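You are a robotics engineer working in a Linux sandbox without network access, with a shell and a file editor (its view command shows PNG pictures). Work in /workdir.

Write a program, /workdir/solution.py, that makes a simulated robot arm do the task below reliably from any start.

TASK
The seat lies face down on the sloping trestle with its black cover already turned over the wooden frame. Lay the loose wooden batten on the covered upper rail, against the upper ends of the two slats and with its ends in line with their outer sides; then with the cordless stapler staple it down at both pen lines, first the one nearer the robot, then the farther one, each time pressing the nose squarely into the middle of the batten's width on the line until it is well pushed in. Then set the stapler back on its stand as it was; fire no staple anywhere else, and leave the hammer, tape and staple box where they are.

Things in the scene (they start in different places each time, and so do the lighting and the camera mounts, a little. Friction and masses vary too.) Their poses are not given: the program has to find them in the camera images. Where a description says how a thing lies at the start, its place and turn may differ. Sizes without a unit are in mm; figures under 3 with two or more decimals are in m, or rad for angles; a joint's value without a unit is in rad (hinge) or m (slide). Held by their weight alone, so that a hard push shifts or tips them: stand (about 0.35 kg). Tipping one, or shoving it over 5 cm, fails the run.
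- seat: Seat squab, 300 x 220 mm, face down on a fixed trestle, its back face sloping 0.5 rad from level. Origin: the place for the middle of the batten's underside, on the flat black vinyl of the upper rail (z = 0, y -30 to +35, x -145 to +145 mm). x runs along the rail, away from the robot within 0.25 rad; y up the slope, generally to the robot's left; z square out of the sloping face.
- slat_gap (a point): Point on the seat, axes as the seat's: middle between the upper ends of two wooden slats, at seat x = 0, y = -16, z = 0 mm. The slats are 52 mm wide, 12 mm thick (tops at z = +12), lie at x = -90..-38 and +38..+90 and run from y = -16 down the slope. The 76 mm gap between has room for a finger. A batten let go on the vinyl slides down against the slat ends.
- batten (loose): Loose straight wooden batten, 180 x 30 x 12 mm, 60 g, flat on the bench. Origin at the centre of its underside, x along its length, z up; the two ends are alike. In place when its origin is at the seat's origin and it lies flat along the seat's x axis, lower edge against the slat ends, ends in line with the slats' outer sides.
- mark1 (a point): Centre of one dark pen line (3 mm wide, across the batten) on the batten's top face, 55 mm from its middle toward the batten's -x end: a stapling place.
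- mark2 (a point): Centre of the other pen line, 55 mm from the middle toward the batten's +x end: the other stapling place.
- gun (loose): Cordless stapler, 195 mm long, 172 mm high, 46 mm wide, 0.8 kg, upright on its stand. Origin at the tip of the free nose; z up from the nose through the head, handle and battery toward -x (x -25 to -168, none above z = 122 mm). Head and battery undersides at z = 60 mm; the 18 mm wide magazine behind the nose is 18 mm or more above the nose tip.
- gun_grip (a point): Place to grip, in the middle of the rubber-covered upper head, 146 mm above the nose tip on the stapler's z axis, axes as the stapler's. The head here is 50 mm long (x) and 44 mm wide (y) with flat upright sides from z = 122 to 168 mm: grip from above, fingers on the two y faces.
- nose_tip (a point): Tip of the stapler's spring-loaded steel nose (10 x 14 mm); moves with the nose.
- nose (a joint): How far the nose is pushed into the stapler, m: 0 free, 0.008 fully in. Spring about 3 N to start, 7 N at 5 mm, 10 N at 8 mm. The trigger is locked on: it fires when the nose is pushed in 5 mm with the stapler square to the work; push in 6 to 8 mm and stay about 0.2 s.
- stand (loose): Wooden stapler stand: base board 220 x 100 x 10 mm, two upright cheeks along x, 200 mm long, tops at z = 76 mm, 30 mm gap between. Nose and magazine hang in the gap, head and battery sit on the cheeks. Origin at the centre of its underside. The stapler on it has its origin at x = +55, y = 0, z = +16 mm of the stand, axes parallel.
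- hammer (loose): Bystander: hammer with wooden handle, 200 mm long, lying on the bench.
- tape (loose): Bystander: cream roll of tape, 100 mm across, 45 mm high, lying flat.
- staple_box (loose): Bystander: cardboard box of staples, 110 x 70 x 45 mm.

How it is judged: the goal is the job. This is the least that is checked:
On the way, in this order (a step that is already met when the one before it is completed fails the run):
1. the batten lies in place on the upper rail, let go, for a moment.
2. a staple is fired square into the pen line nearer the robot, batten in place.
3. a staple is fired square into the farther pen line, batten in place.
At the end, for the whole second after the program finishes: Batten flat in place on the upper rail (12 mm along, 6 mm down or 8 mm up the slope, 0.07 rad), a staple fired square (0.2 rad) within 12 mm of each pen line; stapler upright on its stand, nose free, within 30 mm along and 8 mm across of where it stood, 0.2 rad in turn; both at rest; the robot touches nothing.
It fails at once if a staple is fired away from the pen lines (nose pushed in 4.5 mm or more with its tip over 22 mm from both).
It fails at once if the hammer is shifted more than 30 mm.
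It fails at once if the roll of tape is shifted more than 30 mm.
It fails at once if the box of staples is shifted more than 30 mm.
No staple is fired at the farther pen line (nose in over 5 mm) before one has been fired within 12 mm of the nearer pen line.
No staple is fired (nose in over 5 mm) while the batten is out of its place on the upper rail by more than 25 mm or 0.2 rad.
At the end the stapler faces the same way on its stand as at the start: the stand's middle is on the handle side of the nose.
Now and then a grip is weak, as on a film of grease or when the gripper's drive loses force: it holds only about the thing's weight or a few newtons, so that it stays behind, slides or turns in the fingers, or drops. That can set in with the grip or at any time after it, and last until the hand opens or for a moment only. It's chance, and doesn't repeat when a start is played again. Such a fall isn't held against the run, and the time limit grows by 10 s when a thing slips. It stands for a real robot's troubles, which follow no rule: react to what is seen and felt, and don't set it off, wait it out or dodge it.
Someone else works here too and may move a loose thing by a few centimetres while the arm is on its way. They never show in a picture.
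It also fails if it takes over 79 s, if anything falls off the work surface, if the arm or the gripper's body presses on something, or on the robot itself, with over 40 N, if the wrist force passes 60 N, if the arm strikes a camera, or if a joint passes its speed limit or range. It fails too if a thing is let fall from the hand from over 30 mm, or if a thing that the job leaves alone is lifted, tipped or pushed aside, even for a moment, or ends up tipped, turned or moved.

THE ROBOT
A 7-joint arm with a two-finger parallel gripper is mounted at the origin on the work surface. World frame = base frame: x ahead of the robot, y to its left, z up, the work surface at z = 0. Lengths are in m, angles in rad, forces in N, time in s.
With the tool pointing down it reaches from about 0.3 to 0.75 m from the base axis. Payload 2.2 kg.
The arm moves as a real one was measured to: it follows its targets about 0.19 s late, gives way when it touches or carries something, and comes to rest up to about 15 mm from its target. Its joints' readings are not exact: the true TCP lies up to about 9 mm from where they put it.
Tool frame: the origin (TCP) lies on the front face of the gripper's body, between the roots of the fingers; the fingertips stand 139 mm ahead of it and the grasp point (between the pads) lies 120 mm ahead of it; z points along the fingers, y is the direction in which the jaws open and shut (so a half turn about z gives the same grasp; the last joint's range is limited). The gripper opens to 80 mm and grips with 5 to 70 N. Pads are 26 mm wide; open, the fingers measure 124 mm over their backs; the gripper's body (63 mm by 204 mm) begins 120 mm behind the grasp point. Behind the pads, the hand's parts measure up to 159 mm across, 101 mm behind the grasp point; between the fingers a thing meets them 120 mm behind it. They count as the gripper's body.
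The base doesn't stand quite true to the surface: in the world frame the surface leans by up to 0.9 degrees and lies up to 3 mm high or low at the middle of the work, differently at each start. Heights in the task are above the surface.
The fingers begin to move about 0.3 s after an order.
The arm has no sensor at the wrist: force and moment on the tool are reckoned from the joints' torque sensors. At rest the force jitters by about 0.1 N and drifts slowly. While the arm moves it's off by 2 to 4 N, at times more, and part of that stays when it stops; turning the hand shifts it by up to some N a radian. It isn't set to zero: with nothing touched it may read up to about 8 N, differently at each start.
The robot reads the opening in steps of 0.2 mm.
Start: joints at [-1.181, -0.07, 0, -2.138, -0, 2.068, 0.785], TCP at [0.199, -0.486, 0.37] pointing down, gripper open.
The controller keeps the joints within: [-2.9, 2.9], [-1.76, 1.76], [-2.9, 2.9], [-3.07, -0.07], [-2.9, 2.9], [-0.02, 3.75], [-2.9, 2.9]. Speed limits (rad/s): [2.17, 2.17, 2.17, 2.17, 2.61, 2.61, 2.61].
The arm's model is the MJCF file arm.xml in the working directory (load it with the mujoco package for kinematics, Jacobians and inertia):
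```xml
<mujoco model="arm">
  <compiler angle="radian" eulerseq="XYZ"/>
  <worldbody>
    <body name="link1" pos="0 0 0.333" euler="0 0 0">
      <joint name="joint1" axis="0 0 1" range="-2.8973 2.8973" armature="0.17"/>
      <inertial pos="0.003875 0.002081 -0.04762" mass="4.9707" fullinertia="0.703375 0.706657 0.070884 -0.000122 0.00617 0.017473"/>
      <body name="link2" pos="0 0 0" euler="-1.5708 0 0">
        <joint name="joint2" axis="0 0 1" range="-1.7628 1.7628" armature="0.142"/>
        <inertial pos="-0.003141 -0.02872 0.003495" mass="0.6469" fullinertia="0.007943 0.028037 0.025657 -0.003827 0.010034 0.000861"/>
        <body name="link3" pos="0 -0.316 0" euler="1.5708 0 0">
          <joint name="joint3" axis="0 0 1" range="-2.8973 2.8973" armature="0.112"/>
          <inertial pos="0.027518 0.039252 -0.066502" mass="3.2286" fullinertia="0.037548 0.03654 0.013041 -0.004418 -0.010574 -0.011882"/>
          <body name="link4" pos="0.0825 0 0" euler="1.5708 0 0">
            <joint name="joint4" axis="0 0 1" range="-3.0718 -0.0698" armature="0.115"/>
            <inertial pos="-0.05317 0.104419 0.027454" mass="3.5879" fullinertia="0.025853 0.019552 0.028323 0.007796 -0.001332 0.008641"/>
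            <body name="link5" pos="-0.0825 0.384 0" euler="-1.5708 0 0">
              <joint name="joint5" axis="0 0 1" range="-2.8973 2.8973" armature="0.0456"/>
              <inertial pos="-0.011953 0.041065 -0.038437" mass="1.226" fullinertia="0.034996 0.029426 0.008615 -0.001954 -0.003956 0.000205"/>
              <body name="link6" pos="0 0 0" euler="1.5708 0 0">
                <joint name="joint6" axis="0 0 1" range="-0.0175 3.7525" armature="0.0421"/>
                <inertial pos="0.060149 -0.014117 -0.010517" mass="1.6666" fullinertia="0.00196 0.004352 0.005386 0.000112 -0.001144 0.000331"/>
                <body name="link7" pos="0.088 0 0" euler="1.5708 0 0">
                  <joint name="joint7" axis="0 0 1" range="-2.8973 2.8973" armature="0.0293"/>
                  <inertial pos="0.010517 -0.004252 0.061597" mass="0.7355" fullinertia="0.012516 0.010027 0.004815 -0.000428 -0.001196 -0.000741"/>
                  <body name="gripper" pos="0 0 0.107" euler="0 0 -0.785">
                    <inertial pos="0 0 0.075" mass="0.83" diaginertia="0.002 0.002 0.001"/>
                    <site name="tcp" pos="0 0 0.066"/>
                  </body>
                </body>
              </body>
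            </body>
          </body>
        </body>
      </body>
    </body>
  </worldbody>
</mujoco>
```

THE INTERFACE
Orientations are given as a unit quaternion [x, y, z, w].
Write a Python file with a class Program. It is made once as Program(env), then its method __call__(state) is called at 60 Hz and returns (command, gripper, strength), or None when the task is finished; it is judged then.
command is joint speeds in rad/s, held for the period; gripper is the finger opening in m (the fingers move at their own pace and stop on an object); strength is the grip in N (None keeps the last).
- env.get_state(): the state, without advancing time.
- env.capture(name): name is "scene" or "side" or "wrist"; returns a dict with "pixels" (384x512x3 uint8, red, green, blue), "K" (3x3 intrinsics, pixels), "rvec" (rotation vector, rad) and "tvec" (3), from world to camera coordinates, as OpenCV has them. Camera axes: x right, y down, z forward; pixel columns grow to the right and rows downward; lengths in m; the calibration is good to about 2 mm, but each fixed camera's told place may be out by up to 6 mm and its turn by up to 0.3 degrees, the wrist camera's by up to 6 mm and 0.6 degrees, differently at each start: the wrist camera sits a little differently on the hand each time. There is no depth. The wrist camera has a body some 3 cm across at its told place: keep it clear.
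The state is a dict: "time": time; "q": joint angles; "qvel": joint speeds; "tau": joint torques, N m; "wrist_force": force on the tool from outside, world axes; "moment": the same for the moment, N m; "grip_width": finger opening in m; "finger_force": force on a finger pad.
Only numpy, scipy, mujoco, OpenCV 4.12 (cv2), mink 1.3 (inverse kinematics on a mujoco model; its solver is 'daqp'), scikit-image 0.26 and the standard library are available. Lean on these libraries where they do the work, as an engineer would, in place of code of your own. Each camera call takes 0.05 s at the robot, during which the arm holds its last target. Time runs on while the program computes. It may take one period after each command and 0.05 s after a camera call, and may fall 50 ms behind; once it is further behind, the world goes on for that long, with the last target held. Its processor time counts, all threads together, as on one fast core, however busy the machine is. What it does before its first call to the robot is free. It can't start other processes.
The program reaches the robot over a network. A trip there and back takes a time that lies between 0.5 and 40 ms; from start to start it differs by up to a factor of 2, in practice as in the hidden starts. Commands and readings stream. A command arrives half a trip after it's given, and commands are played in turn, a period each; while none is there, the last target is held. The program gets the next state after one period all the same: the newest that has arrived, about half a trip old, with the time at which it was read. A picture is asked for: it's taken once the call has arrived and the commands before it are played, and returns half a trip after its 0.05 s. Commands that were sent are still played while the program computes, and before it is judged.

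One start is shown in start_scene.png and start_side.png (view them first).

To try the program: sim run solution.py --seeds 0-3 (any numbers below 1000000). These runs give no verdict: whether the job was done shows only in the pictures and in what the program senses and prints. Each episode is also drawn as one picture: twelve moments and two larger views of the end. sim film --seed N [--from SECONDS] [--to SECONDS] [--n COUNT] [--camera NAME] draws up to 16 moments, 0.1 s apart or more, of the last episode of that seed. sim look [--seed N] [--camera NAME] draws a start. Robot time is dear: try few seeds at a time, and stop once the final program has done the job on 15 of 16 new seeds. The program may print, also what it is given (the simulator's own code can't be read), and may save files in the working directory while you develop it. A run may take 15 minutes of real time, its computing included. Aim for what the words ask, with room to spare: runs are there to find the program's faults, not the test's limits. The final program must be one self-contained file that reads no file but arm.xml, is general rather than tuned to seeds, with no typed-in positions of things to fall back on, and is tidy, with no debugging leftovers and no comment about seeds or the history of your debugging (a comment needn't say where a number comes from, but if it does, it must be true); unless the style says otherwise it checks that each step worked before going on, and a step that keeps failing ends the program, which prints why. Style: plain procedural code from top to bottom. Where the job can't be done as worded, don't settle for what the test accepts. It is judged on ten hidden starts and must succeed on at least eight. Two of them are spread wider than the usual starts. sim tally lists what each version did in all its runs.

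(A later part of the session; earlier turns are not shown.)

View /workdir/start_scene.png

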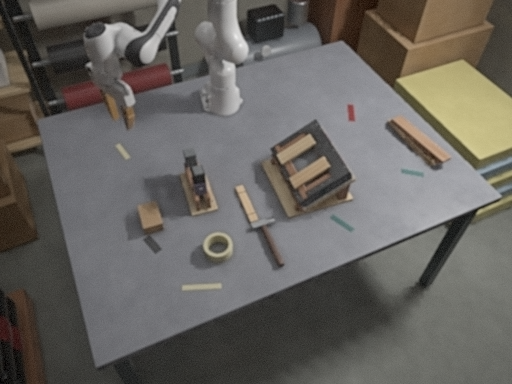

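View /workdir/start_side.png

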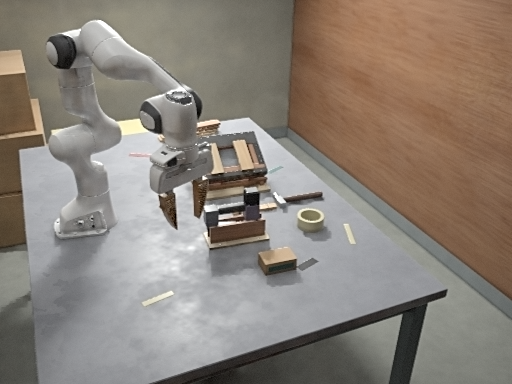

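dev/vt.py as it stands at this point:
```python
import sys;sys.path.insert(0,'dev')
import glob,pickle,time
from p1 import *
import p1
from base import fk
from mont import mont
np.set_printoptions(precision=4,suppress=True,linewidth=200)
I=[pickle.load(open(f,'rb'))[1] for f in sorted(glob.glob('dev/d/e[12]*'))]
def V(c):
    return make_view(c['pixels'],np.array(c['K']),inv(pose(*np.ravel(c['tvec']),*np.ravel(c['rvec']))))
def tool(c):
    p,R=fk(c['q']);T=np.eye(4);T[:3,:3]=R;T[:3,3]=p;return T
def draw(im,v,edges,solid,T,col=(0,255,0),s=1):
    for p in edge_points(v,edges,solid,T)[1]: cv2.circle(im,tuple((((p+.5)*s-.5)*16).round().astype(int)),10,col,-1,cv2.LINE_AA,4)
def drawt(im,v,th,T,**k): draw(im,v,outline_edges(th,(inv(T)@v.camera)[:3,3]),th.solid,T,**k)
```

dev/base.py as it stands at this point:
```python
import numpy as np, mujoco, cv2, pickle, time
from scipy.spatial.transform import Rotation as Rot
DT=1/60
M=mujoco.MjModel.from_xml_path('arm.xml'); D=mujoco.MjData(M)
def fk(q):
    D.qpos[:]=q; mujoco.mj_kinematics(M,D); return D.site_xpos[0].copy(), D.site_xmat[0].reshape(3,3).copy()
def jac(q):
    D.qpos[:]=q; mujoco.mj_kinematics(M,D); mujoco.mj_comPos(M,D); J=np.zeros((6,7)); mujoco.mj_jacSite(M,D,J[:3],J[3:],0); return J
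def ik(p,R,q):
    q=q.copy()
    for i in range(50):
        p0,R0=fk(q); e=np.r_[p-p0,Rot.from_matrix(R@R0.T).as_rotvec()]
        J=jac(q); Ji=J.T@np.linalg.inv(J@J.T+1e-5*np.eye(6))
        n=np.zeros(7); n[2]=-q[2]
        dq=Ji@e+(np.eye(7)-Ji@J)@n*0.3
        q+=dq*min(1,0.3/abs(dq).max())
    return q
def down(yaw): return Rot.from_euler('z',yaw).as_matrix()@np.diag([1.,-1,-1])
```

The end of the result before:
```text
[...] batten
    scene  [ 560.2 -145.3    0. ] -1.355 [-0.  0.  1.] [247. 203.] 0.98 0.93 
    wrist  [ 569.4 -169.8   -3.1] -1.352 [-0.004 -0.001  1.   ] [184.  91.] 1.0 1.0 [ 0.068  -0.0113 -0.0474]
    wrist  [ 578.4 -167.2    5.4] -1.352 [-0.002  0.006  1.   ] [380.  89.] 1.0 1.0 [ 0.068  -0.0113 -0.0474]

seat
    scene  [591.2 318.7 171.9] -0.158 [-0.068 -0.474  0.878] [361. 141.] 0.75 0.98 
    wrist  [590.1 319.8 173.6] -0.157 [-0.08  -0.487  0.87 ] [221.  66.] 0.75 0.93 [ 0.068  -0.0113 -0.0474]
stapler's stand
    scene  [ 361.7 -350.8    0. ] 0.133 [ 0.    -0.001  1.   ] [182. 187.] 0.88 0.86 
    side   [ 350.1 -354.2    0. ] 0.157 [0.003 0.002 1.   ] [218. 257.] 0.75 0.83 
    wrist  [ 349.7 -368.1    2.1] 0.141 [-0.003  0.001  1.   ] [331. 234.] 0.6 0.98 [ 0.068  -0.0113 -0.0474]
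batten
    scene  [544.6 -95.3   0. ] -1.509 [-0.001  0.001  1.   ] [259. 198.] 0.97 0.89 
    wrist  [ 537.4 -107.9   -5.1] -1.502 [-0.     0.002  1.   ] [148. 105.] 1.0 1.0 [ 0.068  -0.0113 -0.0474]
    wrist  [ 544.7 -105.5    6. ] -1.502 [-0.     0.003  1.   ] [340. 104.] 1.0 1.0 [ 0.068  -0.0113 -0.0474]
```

```bash
cd /workdir; cat > dev/p2.py <<'E'


# ---------------------------------------------------------------- the arm
# The arm's servo acts as springs and dampers in the joints and at the hand, with dry friction
# in every joint. These figures were fitted to recorded motions.

DT = 1 / 60
JOINT_SPRING = np.array([39, 29, 44, 23, 39, 27, 10.2])
JOINT_DAMPER = np.array([4.8, 7.5, 5.4, 5.7, 4.2, 2.6, 1.3])
HAND_SPRING = np.repeat([404, 15], 3)
HAND_DAMPER = np.repeat([37, 2], 3)
FRICTION = np.array([0.73, 1.03, 0.57, 0.9, 1.3, 0.66, 0.41])
LAG_TICKS = 6
READING_OFFSET = np.zeros(7)


def make_robot(env):
    model = mujoco.MjModel.from_xml_path("arm.xml")
    model.jnt_range += [0.08, -0.08]
    return SimpleNamespace(
        env=env, model=model, data=mujoco.MjData(model), config=mink.Configuration(model),
        limits=[mink.ConfigurationLimit(model)],
        state=None, q=None, target=None, plan=deque(maxlen=LAG_TICKS), error=np.zeros(7),
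        trim=np.zeros(7), trimming=True, slide=np.zeros(7), wrench=np.zeros(6),
        forces=deque(maxlen=6), opening=0.08, strength=20.0, mount_fix=np.eye(4))


def read(rb, state):
    rb.state = state
    rb.q = np.asarray(state["q"]) + READING_OFFSET
    rb.forces.append(np.r_[state["wrist_force"], state["moment"]])
    if rb.target is None:
        rb.target = rb.q.copy()
        rb.plan.append(rb.q)


def tool_pose(rb, q=None):
    """The tool's pose at q, or where it is now."""
    rb.data.qpos[:] = rb.q if q is None else q
    mujoco.mj_kinematics(rb.model, rb.data)
    T = np.eye(4)
    T[:3, :3], T[:3, 3] = rb.data.site_xmat[0].reshape(3, 3), rb.data.site_xpos[0]
    return T


def planned_pose(rb):
    return tool_pose(rb, rb.plan[-1])


def felt(rb):
    """Force and moment on the tool, lightly smoothed."""
    return np.mean(rb.forces, axis=0)


def solve_ik(rb, T, q):
    """Joint angles near q that put the tool at T, or None if there are none."""
    rb.config.update(q)
    hand = mink.FrameTask("tcp", "site", position_cost=1.0, orientation_cost=0.4, lm_damping=0.5)
    hand.set_target(mink.SE3.from_matrix(T))
    elbow = mink.PostureTask(rb.model, cost=[0, 0, 0.003, 0, 0, 0, 0], gain=0.1)
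    elbow.set_target(np.zeros(7))
    for _ in range(40):
        step = mink.solve_ik(rb.config, [hand, elbow], 1.0, "daqp", damping=1e-5, limits=rb.limits)
        rb.config.integrate_inplace(step, 1.0)
        if np.abs(hand.compute_error(rb.config)).max() < 1e-4:
            return rb.config.q
    return None


def command(rb, q, speed=np.zeros(7), accel=np.zeros(7)):
    """One period's command: the servo target that makes the arm follow q and exert rb.wrench."""
    rb.error = rb.plan[0] - rb.q
    rb.plan.append(q)
    model, data = rb.model, rb.data
    data.qpos[:] = q
    mujoco.mj_forward(model, data)
    J, inertial = np.zeros((6, 7)), np.zeros(7)
    mujoco.mj_jacSite(model, data, J[:3], J[3:], 0)
    mujoco.mj_mulM(model, data, inertial, accel)
    spring = np.diag(JOINT_SPRING) + J.T @ (HAND_SPRING[:, None] * J)
    damper = np.diag(JOINT_DAMPER) + J.T @ (HAND_DAMPER[:, None] * J)
    if rb.trimming:
        calm = 1 / (1 + (np.abs(speed).max() / 0.3) ** 2)
        rb.trim = np.clip(rb.trim + 3.0 * calm * DT * spring @ rb.error, -4, 4)
    rb.slide += 0.5 * (np.tanh(speed / 0.01 + np.clip(rb.error / 0.0012, -2, 2)) - rb.slide)
    torque = inertial + damper @ speed + 0.9 * FRICTION * rb.slide + rb.trim + J.T @ rb.wrench
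    rate = np.clip((q + np.linalg.solve(spring, torque) - rb.target) / DT, -2.0, 2.0)
    rb.target = rb.target + rate * DT
    return rate, rb.opening, rb.strength


def wait(rb, seconds):
    for _ in range(round(seconds / DT)):
        yield command(rb, rb.plan[-1])


def settle(rb, tolerance=0.001, timeout=0.7):
    """Wait until the fingertips have come to rest where they were sent."""
    for tick in range(round(timeout / DT)):
        miss = inv(planned_pose(rb) @ pose(z=TIP_Z)) @ tool_pose(rb) @ pose(z=TIP_Z)
        if tick >= LAG_TICKS and np.linalg.norm(miss[:3, 3]) < tolerance and np.abs(rb.state["qvel"]).max() < 0.02:
            return
        yield command(rb, rb.plan[-1])


def straight_leg(rb, q, goal, speed):
    """Joint path (over 0..1, relative to q) and duration of a straight move of the fingertips."""
    start, end = tool_pose(rb, q) @ pose(z=TIP_Z), goal @ pose(z=TIP_Z)
    shift, turn = end[:3, 3] - start[:3, 3], coords(inv(start) @ end)[3:]
    length = np.linalg.norm(shift)
    shares = np.linspace(0, 1, 2 + int(length / 0.06 + np.linalg.norm(turn) / 0.3))
    nodes = [q]
    for s in shares[1:]:
        nodes.append(solve_ik(rb, pose(*s * shift) @ start @ pose(0, 0, 0, *s * turn) @ pose(z=-TIP_Z), nodes[-1]))
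        if nodes[-1] is None:
            raise Failed(f"the arm can't reach {np.round(end[:3, 3], 3)}")
    sweep = np.abs(np.diff(nodes, axis=0)).max() * (len(nodes) - 1)
    duration = max(0.2 + length / speed, 1.2 * np.sqrt(length), sweep / 0.8, 0.9 * np.sqrt(sweep))
    return CubicSpline(shares, np.array(nodes) - q), duration


def move(rb, *goals, speed=0.4, stop=None):
    """Take the tool through the goals, rounding the corners. True if stop() cut it short."""
    q, legs, begin = rb.plan[-1], [], 0.0
    for goal in goals:
        path, duration = straight_leg(rb, q, goal, speed)
        if legs:
            begin += legs[-1][2] - 0.4 * min(duration, legs[-1][2])
        legs.append((path, begin, duration))
        q = q + path(1.0)
    times = np.arange(0, begin + duration + 2 * DT, DT)
    track = np.tile(rb.plan[-1], (len(times), 1))
    for path, begin, duration in legs:
        u = np.clip((times - begin) / duration, 0, 1)
        track += path(u ** 3 * (10 - 15 * u + 6 * u * u))
    speeds = np.gradient(track, DT, axis=0)
    for step in zip(track, speeds, np.gradient(speeds, DT, axis=0)):
        if stop and stop():
            return True
        yield command(rb, *step)
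    return False


def capture(rb, name):
    shot = rb.env.capture(name)
    camera = inv(pose(*np.ravel(shot["tvec"]), *np.ravel(shot["rvec"])))
    return make_view(shot["pixels"], np.asarray(shot["K"]), camera)
E
cat > dev/prog.py <<'E'


class Program:
    def __init__(self, env):
        self.robot = make_robot(env)
        self.steps = job(self.robot)

    def __call__(self, state):
        read(self.robot, state)
        try:
            return next(self.steps, None)
        except Failed as why:
            print(f"Stopped at {state['time']:.1f} s: {why}")
            return None
E
cat > dev/dbg.py <<'E'

import pickle as _pk, time as _tm
_P=Program
LOG=[];SHOTS=[];NOTES=[]
class _Env:
    def __init__(s,e): s.e=e
    def capture(s,n):
        c=dict(s.e.capture(n)); c.update(name=n,q=np.array(s.rb.state['q']),t=s.rb.state['time'],w=s.rb.state['grip_width']); SHOTS.append(c); return c
    def get_state(s): return s.e.get_state()
_fit=fit
def fit(view,thing,guess,sigma,*a,**k):
    r=_fit(view,thing,guess,sigma,*a,**k); NOTES.append((len(SHOTS)-1,thing.name,view.camera.copy(),guess,r,np.packbits(view.free))); return r
class Program(_P):
    def __init__(s,env):
        e=_Env(env); super().__init__(e); e.rb=s.robot
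    def __call__(s,st):
        rb=s.robot; tg=None if rb.target is None else rb.target-READING_OFFSET
        try: r=super().__call__(st)
        except Exception:
            import traceback; print(traceback.format_exc()); r=None
        LOG.append((st,st['q'] if tg is None else tg,rb.plan[-1],rb.error,rb.trim,rb.wrench.copy(),rb.opening))
        if r is None:
            fn='dev/d/r_%d.pkl'%int(_tm.time()*1000); _pk.dump((LOG,SHOTS,NOTES),open(fn,'wb')); print(fn)
        return r
E
cat > dev/cal.py <<'E'
def job(rb):
    v=capture(rb,'scene'); capture(rb,'side'); w=capture(rb,'wrist'); mount=inv(tool_pose(rb))@w.camera
    seat,_=survey(v,SEAT,(.53,.3,.17),.16,.2,.4); st,_=survey(v,LOADED_STAND,(.5,-.25,0),.18,.2,.75); bt,_=survey(v,BATTEN,(.52,-.02,0),.22,.3,1.57)
    yield from wait(rb,.1)
    yield from move(rb,pose(.35,-.4,.45,rz=-.6)@HAND_DOWN)
    for c,ds in ((st@[0,0,.06,1],.44),(bt[:3,3],.5),(seat@[0,-.08,0,1],.42)):
        for yaw,rx,ry,d in ((0,0,0,1),(-1.2,0,0,1),(0,.4,-.1,1),(1.3,0,0,1),(0,-.35,-.2,1.05),(0,0,-.2,1.2)):
            if ds==.42: rx+=.2
            T=pose(*c[:3])@pose(rx=rx,ry=ry)@pose(rz=yaw)@pose(-.068,0,ds*d-.047)@HAND_DOWN
            try: yield from move(rb,T)
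            except Failed as e: print(e); continue
            t=rb.state['time']; yield from settle(rb)
            print(round(rb.state['time'],2),round(rb.state['time']-t,2),(coords(inv(T)@tool_pose(rb))*1e3).round(1),rb.trim.round(2))
            capture(rb,'wrist')
E
cat dev/p1.py dev/p2.py dev/cal.py dev/prog.py dev/dbg.py > dev/run.py; sim run dev/run.py --seeds 3-4
```

```text
seed 3: ran (39.51 s, 0.47 s of it while the program computed)
  peaks (forces smoothed over 0.04 s; joint_speed as a share of its limit): {'wrist_N': 4.0, 'joint_speed': 0.62}
  printed:
    2.36 0.27 [ 0.3 -0.6 -0.6 -1.3  2.4 -0.9] [-0.55 -0.89 -0.23  0.25 -0.21 -0.07  0.08]
    4.39 0.28 [ 0.1  0.4  0.6 -2.6 -1.2  0.6] [ 0.12 -1.47  0.32  0.68  0.45  0.13 -0.06]
    7.69 0.1 [ 0.3 -0.4 -0.2 -1.1  2.7  1.9] [-1.22 -0.45 -0.18  0.5  -0.17 -0.15  0.02]
    9.72 0.53 [ 0.1 -0.2 -0.4 -0.3  1.2  1.9] [-1.05 -1.51 -0.67  0.41 -0.52  0.02 -0.02]
    12.82 0.27 [-0.7  0.3 -0.1  1.2 -1.7 -1.2] [-0.63 -0.9  -0.23  0.72 -0.23  0.24  0.02]
    14.44 0.6 [-0.2 -0.1 -0.3 -0.3 -0.3  1.2] [-0.06 -1.18  0.13  0.18  0.38 -0.3  -0.04]
    15.53 0.13 [-0.7  1.   0.1  4.   0.9  1.4] [-0.49 -1.23 -0.26  0.18  0.1  -0.29 -0.05]
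    17.62 0.32 [ 0.1  0.8 -0.  -0.9  1.9 -2.6] [-0.   -1.17  0.41  1.14  0.46  0.03 -0.01]
    20.23 0.12 [ 0.7 -0.2 -0.4 -3.2  1.6  1.7] [-0.27 -1.08  0.07  0.61  0.45 -0.17  0.03]
    21.77 0.33 [-0.3 -0.   0.   1.6  2.4  0.3] [-0.45 -1.08 -0.12  0.32 -0.36 -0.04  0.04]
    24.51 0.57 [-0.6 -0.1  0.5 -0.1 -1.9 -1.7] [-0.12 -0.82  0.15  0.82  0.36  0.16  0.03]
    26.04 0.7 [-1.4 -1.2  0.7  0.8 -0.5 -2. ] [ 0.14 -1.04  0.05  0.24  0.49 -0.16 -0.01]
    27.86 0.7 [-0.5 -0.  -0.8 -0.1  1.1  1.9] [-0.52 -0.96 -0.35  0.33 -0.05  0.24 -0.  ]
    29.99 0.27 [ 0.1  0.8  0.2 -1.2 -0.6 -1.4] [-0.08 -1.19 -0.1   1.33 -0.01  0.69 -0.06]
    32.77 0.22 [ 0.6  0.2 -0.1 -2.1  1.5  1.6] [ 0.59 -1.18  0.35  0.42  0.55 -0.36  0.02]
    34.46 0.45 [ 0.2 -0.9  0.1  0.5  0.3 -1.2] [-0.59 -1.03 -0.11  0.84 -0.24  0.24  0.11]
    36.98 0.1 [ 0.4  0.7  0.9  1.4 -1.4 -0.5] [-0.23 -1.18  0.09  1.01 -0.13  0.18 -0.01]
    38.14 0.43 [-0.9 -0.7 -0.2 -0.4  1.3 -1.6] [ 0.48 -1.2   0.23  0.39  0.63 -0.17  0.11]
    dev/d/r_1799227869220.pkl
seed 4: ran (38.61 s, 0.46 s of it while the program computed)
  peaks (forces smoothed over 0.04 s; joint_speed as a share of its limit): {'wrist_N': 4.11, 'joint_speed': 0.62}
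  printed:
    2.38 0.27 [-0.1 -1.   0.2 -0.5  2.  -0.2] [-0.6  -0.96 -0.28  0.62 -0.19 -0.06  0.08]
    4.59 0.43 [ 0.4  0.5 -0.  -2.1  1.1 -0.4] [ 0.21 -1.2   0.51  0.44  0.42 -0.17 -0.04]
    7.08 0.1 [-0.  -0.8 -0.1 -3.2  0.3  1.7] [-0.57 -0.83  0.13  0.6   0.38 -0.13  0.04]
    8.81 0.32 [0.1 0.5 0.3 0.9 3.3 1. ] [-0.9  -1.25 -0.53  0.4  -0.47 -0.02  0.01]
    11.36 0.57 [-0.4  0.1  0.8  0.7 -1.4 -1.6] [-0.05 -0.85  0.15  1.15  0.34  0.38  0.03]
    13.02 0.7 [-0.7 -0.8  0.1  0.9 -1.6  0.9] [-0.24 -1.   -0.04  0.15  0.38 -0.27 -0.05]
    14.87 0.7 [-0.4  0.3 -1.3 -1.8  2.3  0.1] [-0.64 -1.03 -0.35  0.12 -0.2  -0.2   0.03]
    16.94 0.27 [-0.2  0.8  0.2 -0.7  0.4 -1. ] [-0.29 -1.22 -0.13  1.16 -0.18  0.16 -0.03]
    19.62 0.1 [ 0.4 -0.4 -0.3 -3.7  1.1  1.1] [-0.18 -1.07  0.16  0.71  0.43 -0.12  0.03]
    21.19 0.32 [-0.4  0.4 -0.3  1.   2.8  1.8] [-0.54 -1.26 -0.18  0.36 -0.34 -0.07  0.03]
    23.76 0.1 [ 0.1  0.2  0.   0.7 -0.7 -2. ] [-0.58 -1.   -0.27  0.34 -0.24 -0.09 -0.03]
    25.14 0.53 [-0.5  0.3 -0.8 -0.9  2.4  2.7] [ 0.28 -1.26  0.2   0.29  0.52 -0.09 -0.02]
    26.95 0.7 [-1.1 -0.1 -0.4 -0.5  0.2  0.5] [-0.49 -1.44 -0.3   1.06 -0.04  0.47  0.04]
    28.87 0.1 [ 0.4 -0.2  0.1  2.3 -1.   0.2] [-0.1  -1.33  0.04  1.06 -0.04  0.33 -0.07]
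    31.48 0.1 [ 0.1 -0.4 -0.7 -2.9  1.1 -0.1] [ 0.48 -1.09  0.44  0.55  0.51 -0.21  0.04]
    33.16 0.47 [ 0.1 -0.7  0.3  1.5  0.2 -0.3] [-0.51 -1.2  -0.04  0.81 -0.2   0.2   0.09]
    35.81 0.1 [ 0.3  0.8  0.4  0.4 -0.1 -0.6] [ 0.1  -1.38  0.33  1.05 -0.03  0.24 -0.01]
    37.24 0.7 [-0.8 -0.3  0.7 -0.1 -1.9 -0.7] [ 0.32 -1.22  0.27  0.58  0.56  0.02  0.14]
    dev/d/r_1799227868901.pkl
seed 3 drawn, picture: /workdir/pics/film_11_3.png
seed 4 drawn, picture: /workdir/pics/film_11_4.png
2 run
```

```bash
cd /workdir; cat > dev/ba.py <<'E'
from vt import *
from base import jac
def tq(q):
    p,R=fk(q);T=np.eye(4);T[:3,:3]=R;T[:3,3]=p;return T
def observe(v,edges,solid,T):
    pts,pix,nr,kinds=edge_points(v,edges,solid,T);r=edge_response(v,pix,nr,kinds,4);pk=r[:,1:-1].argmax(1)+1;i=np.arange(len(pk))
    b,t,a=r[i,pk-1],r[i,pk],r[i,pk+1];sh=np.clip(.5*(b-a)/np.minimum(b-2*t+a,-1e-3),-1,1);ok=t>8
    return pts[ok],(pix+nr*(pk-4+sh)[:,None])[ok],nr[ok]
TH=[SEAT,LOADED_STAND,BATTEN];ALL=[]
for f in sys.argv[1:]:
    L,S,N=pickle.load(open(f,'rb'));v=V(S[0])
    F=[survey(v,*a)[0] for a in ((SEAT,(.53,.3,.17),.16,.2,.4),(LOADED_STAND,(.5,-.25,0),.18,.2,.75),(BATTEN,(.52,-.02,0),.22,.3,1.57))]
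    c=S[2];w=V(c);told=inv(tool(c))@w.camera;Tf,_=fit_fingers(w,tool(c),c['w']);mount=inv(Tf)@w.camera;obs=[]
    for c in S[3:]:
        w=V(c);q=c['q'].copy();q+=np.linalg.pinv(jac(q))@np.r_[((w.camera@inv(told))-tq(q))[:3,3],Rotation.from_matrix((w.camera@inv(told)@inv(tq(q)))[:3,:3]).as_rotvec()]
        w.camera=tq(q)@mount
        obs.append((q,-1,*observe(w,finger_edges(c['w']),[],tq(q))))
        for sd in(-1,1):mask_out(w,apply(tq(q),finger_wedge(.08,sd)))
        for k,th in enumerate(TH):
            T,s=search_near(w,th,F[k],.05,.1)
            if s<.6: continue
            T,sh,ln=fit(w,th,T,[.005,.005,.008,.03,.03,.05]);T,sh,ln=fit(w,th,T,[.005,.005,.008,.03,.03,.05])
            if sh>.85: obs.append((q,k,*observe(w,outline_edges(th,(inv(T)@w.camera)[:3,3]),th.solid,T)))
    print([o[1] for o in obs if o[1]>=0])
    def res(x,show=False):
        r=[];m=mount@pose(*x[7:13])
        for q,k,p,u,n in obs:
            p=p.copy()
            if k==0: p[p[:,1]<-.1715,1]+=x[31]
            if k==1:
                cp=p[:,2]>.15;p[cp,0]=.055+(p[cp,0]-.055)*(1+x[32]);p[cp,1]*=1+x[33]
            T=inv(m) if k<0 else inv(tq(q+x[:7])@m)@F[k]@pose(*x[13+6*k:19+6*k])
            e=((to_pixels(w,apply(T,p))-u)*n).sum(1);r.append(np.arcsinh(e)*(.3 if k<0 else 1))
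            if show and k>=0: print(k,np.sqrt((e**2).mean()).round(2),end='; ')
        return np.r_[np.concatenate(r),x[:7]/.003,x[10:13]/.001]
    x=least_squares(res,np.zeros(34),method='lm',x_scale=.01).x;res(x,1)
    print('\ndq',x[:7],'\nmount',x[7:13],coords(inv(told)@mount@pose(*x[7:13])),'shape',x[31:])
    for k in range(3): T=F[k]@pose(*x[13+6*k:19+6*k]);print(TH[k].name,T[:3,3]-F[k][:3,3],T[:3,3],T[:3,2])
    for q,*_ in obs[:1]+obs[len(obs)//2:][:1]: print(coords(inv(tq(q))@tq(q+x[:7])))
E
python dev/ba.py dev/d/r_1799227869220.pkl dev/d/r_1799227868901.pkl
```

```text
[1, 2, 1, 2, 1, 2, 1, 1, 2, 1, 2, 2, 2, 2, 2, 2, 2, 0, 0, 0, 0, 2]
1 0.24; 2 0.88; 1 0.25; 2 0.91; 1 0.9; 2 1.26; 1 0.27; 1 0.47; 2 0.27; 1 0.26; 2 0.43; 2 0.16; 2 0.16; 2 0.36; 2 0.12; 2 0.97; 2 0.64; 0 0.51; 0 0.42; 0 0.47; 0 1.55; 2 0.87; 
dq [ 0.     -0.0046  0.002  -0.0045  0.0232 -0.0128 -0.0026] 
mount [ 0.0001  0.0004 -0.0016  0.003   0.     -0.0002] [-0.001   0.0011  0.0021  0.0042  0.0047  0.0016] shape [ 0.004  -0.0367 -0.0373]
seat [-0.0076  0.0052 -0.0028] [0.5334 0.2662 0.1672] [-0.0016 -0.4874  0.8732]
stapler's stand [-0.002  -0.0025 -0.0029] [ 0.543  -0.4005 -0.0029] [-0.0163 -0.0018  0.9999]
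batten [-0.0037  0.0045 -0.002 ] [ 0.5013 -0.1487 -0.002 ] [ 0.0198 -0.0092  0.9998]
[ 0.0003 -0.006   0.0004  0.0253  0.0038  0.0002]
[-0.0056  0.0003  0.0014  0.0016 -0.0237  0.0025]
[1, 1, 2, 1, 2, 1, 1, 1, 2, 2, 2, 2, 2, 2, 1, 2, 0, 0, 0, 0, 2, 0]
1 0.17; 1 0.29; 2 0.66; 1 2.6; 2 0.99; 1 0.3; 1 0.27; 1 0.19; 2 0.83; 2 0.23; 2 0.21; 2 0.47; 2 0.19; 2 0.61; 1 0.48; 2 0.45; 0 0.65; 0 0.63; 0 0.55; 0 0.89; 2 0.5; 0 0.85; 
dq [-0.     -0.0063  0.0007 -0.0035  0.0242 -0.0141 -0.0021] 
mount [ 0.0002  0.0004 -0.0017  0.0031 -0.0007  0.0001] [-0.0006  0.0039 -0.0047  0.0045  0.0022  0.0033] shape [ 0.0037 -0.0412 -0.0396]
seat [ 0.0105 -0.004   0.003 ] [0.5769 0.3277 0.173 ] [-0.0843 -0.4795  0.8735]
stapler's stand [ 0.0151 -0.007   0.0085] [ 0.4948 -0.3712  0.0085] [0.0061 0.006  1.    ]
batten [ 0.0133 -0.0022  0.0061] [ 0.6253 -0.1066  0.0061] [ 0.0394 -0.0144  0.9991]
[-0.0002 -0.0056 -0.0005  0.0242  0.0063  0.0037]
[-0.0001 -0.0063 -0.0002  0.0251  0.0057  0.0007]
```

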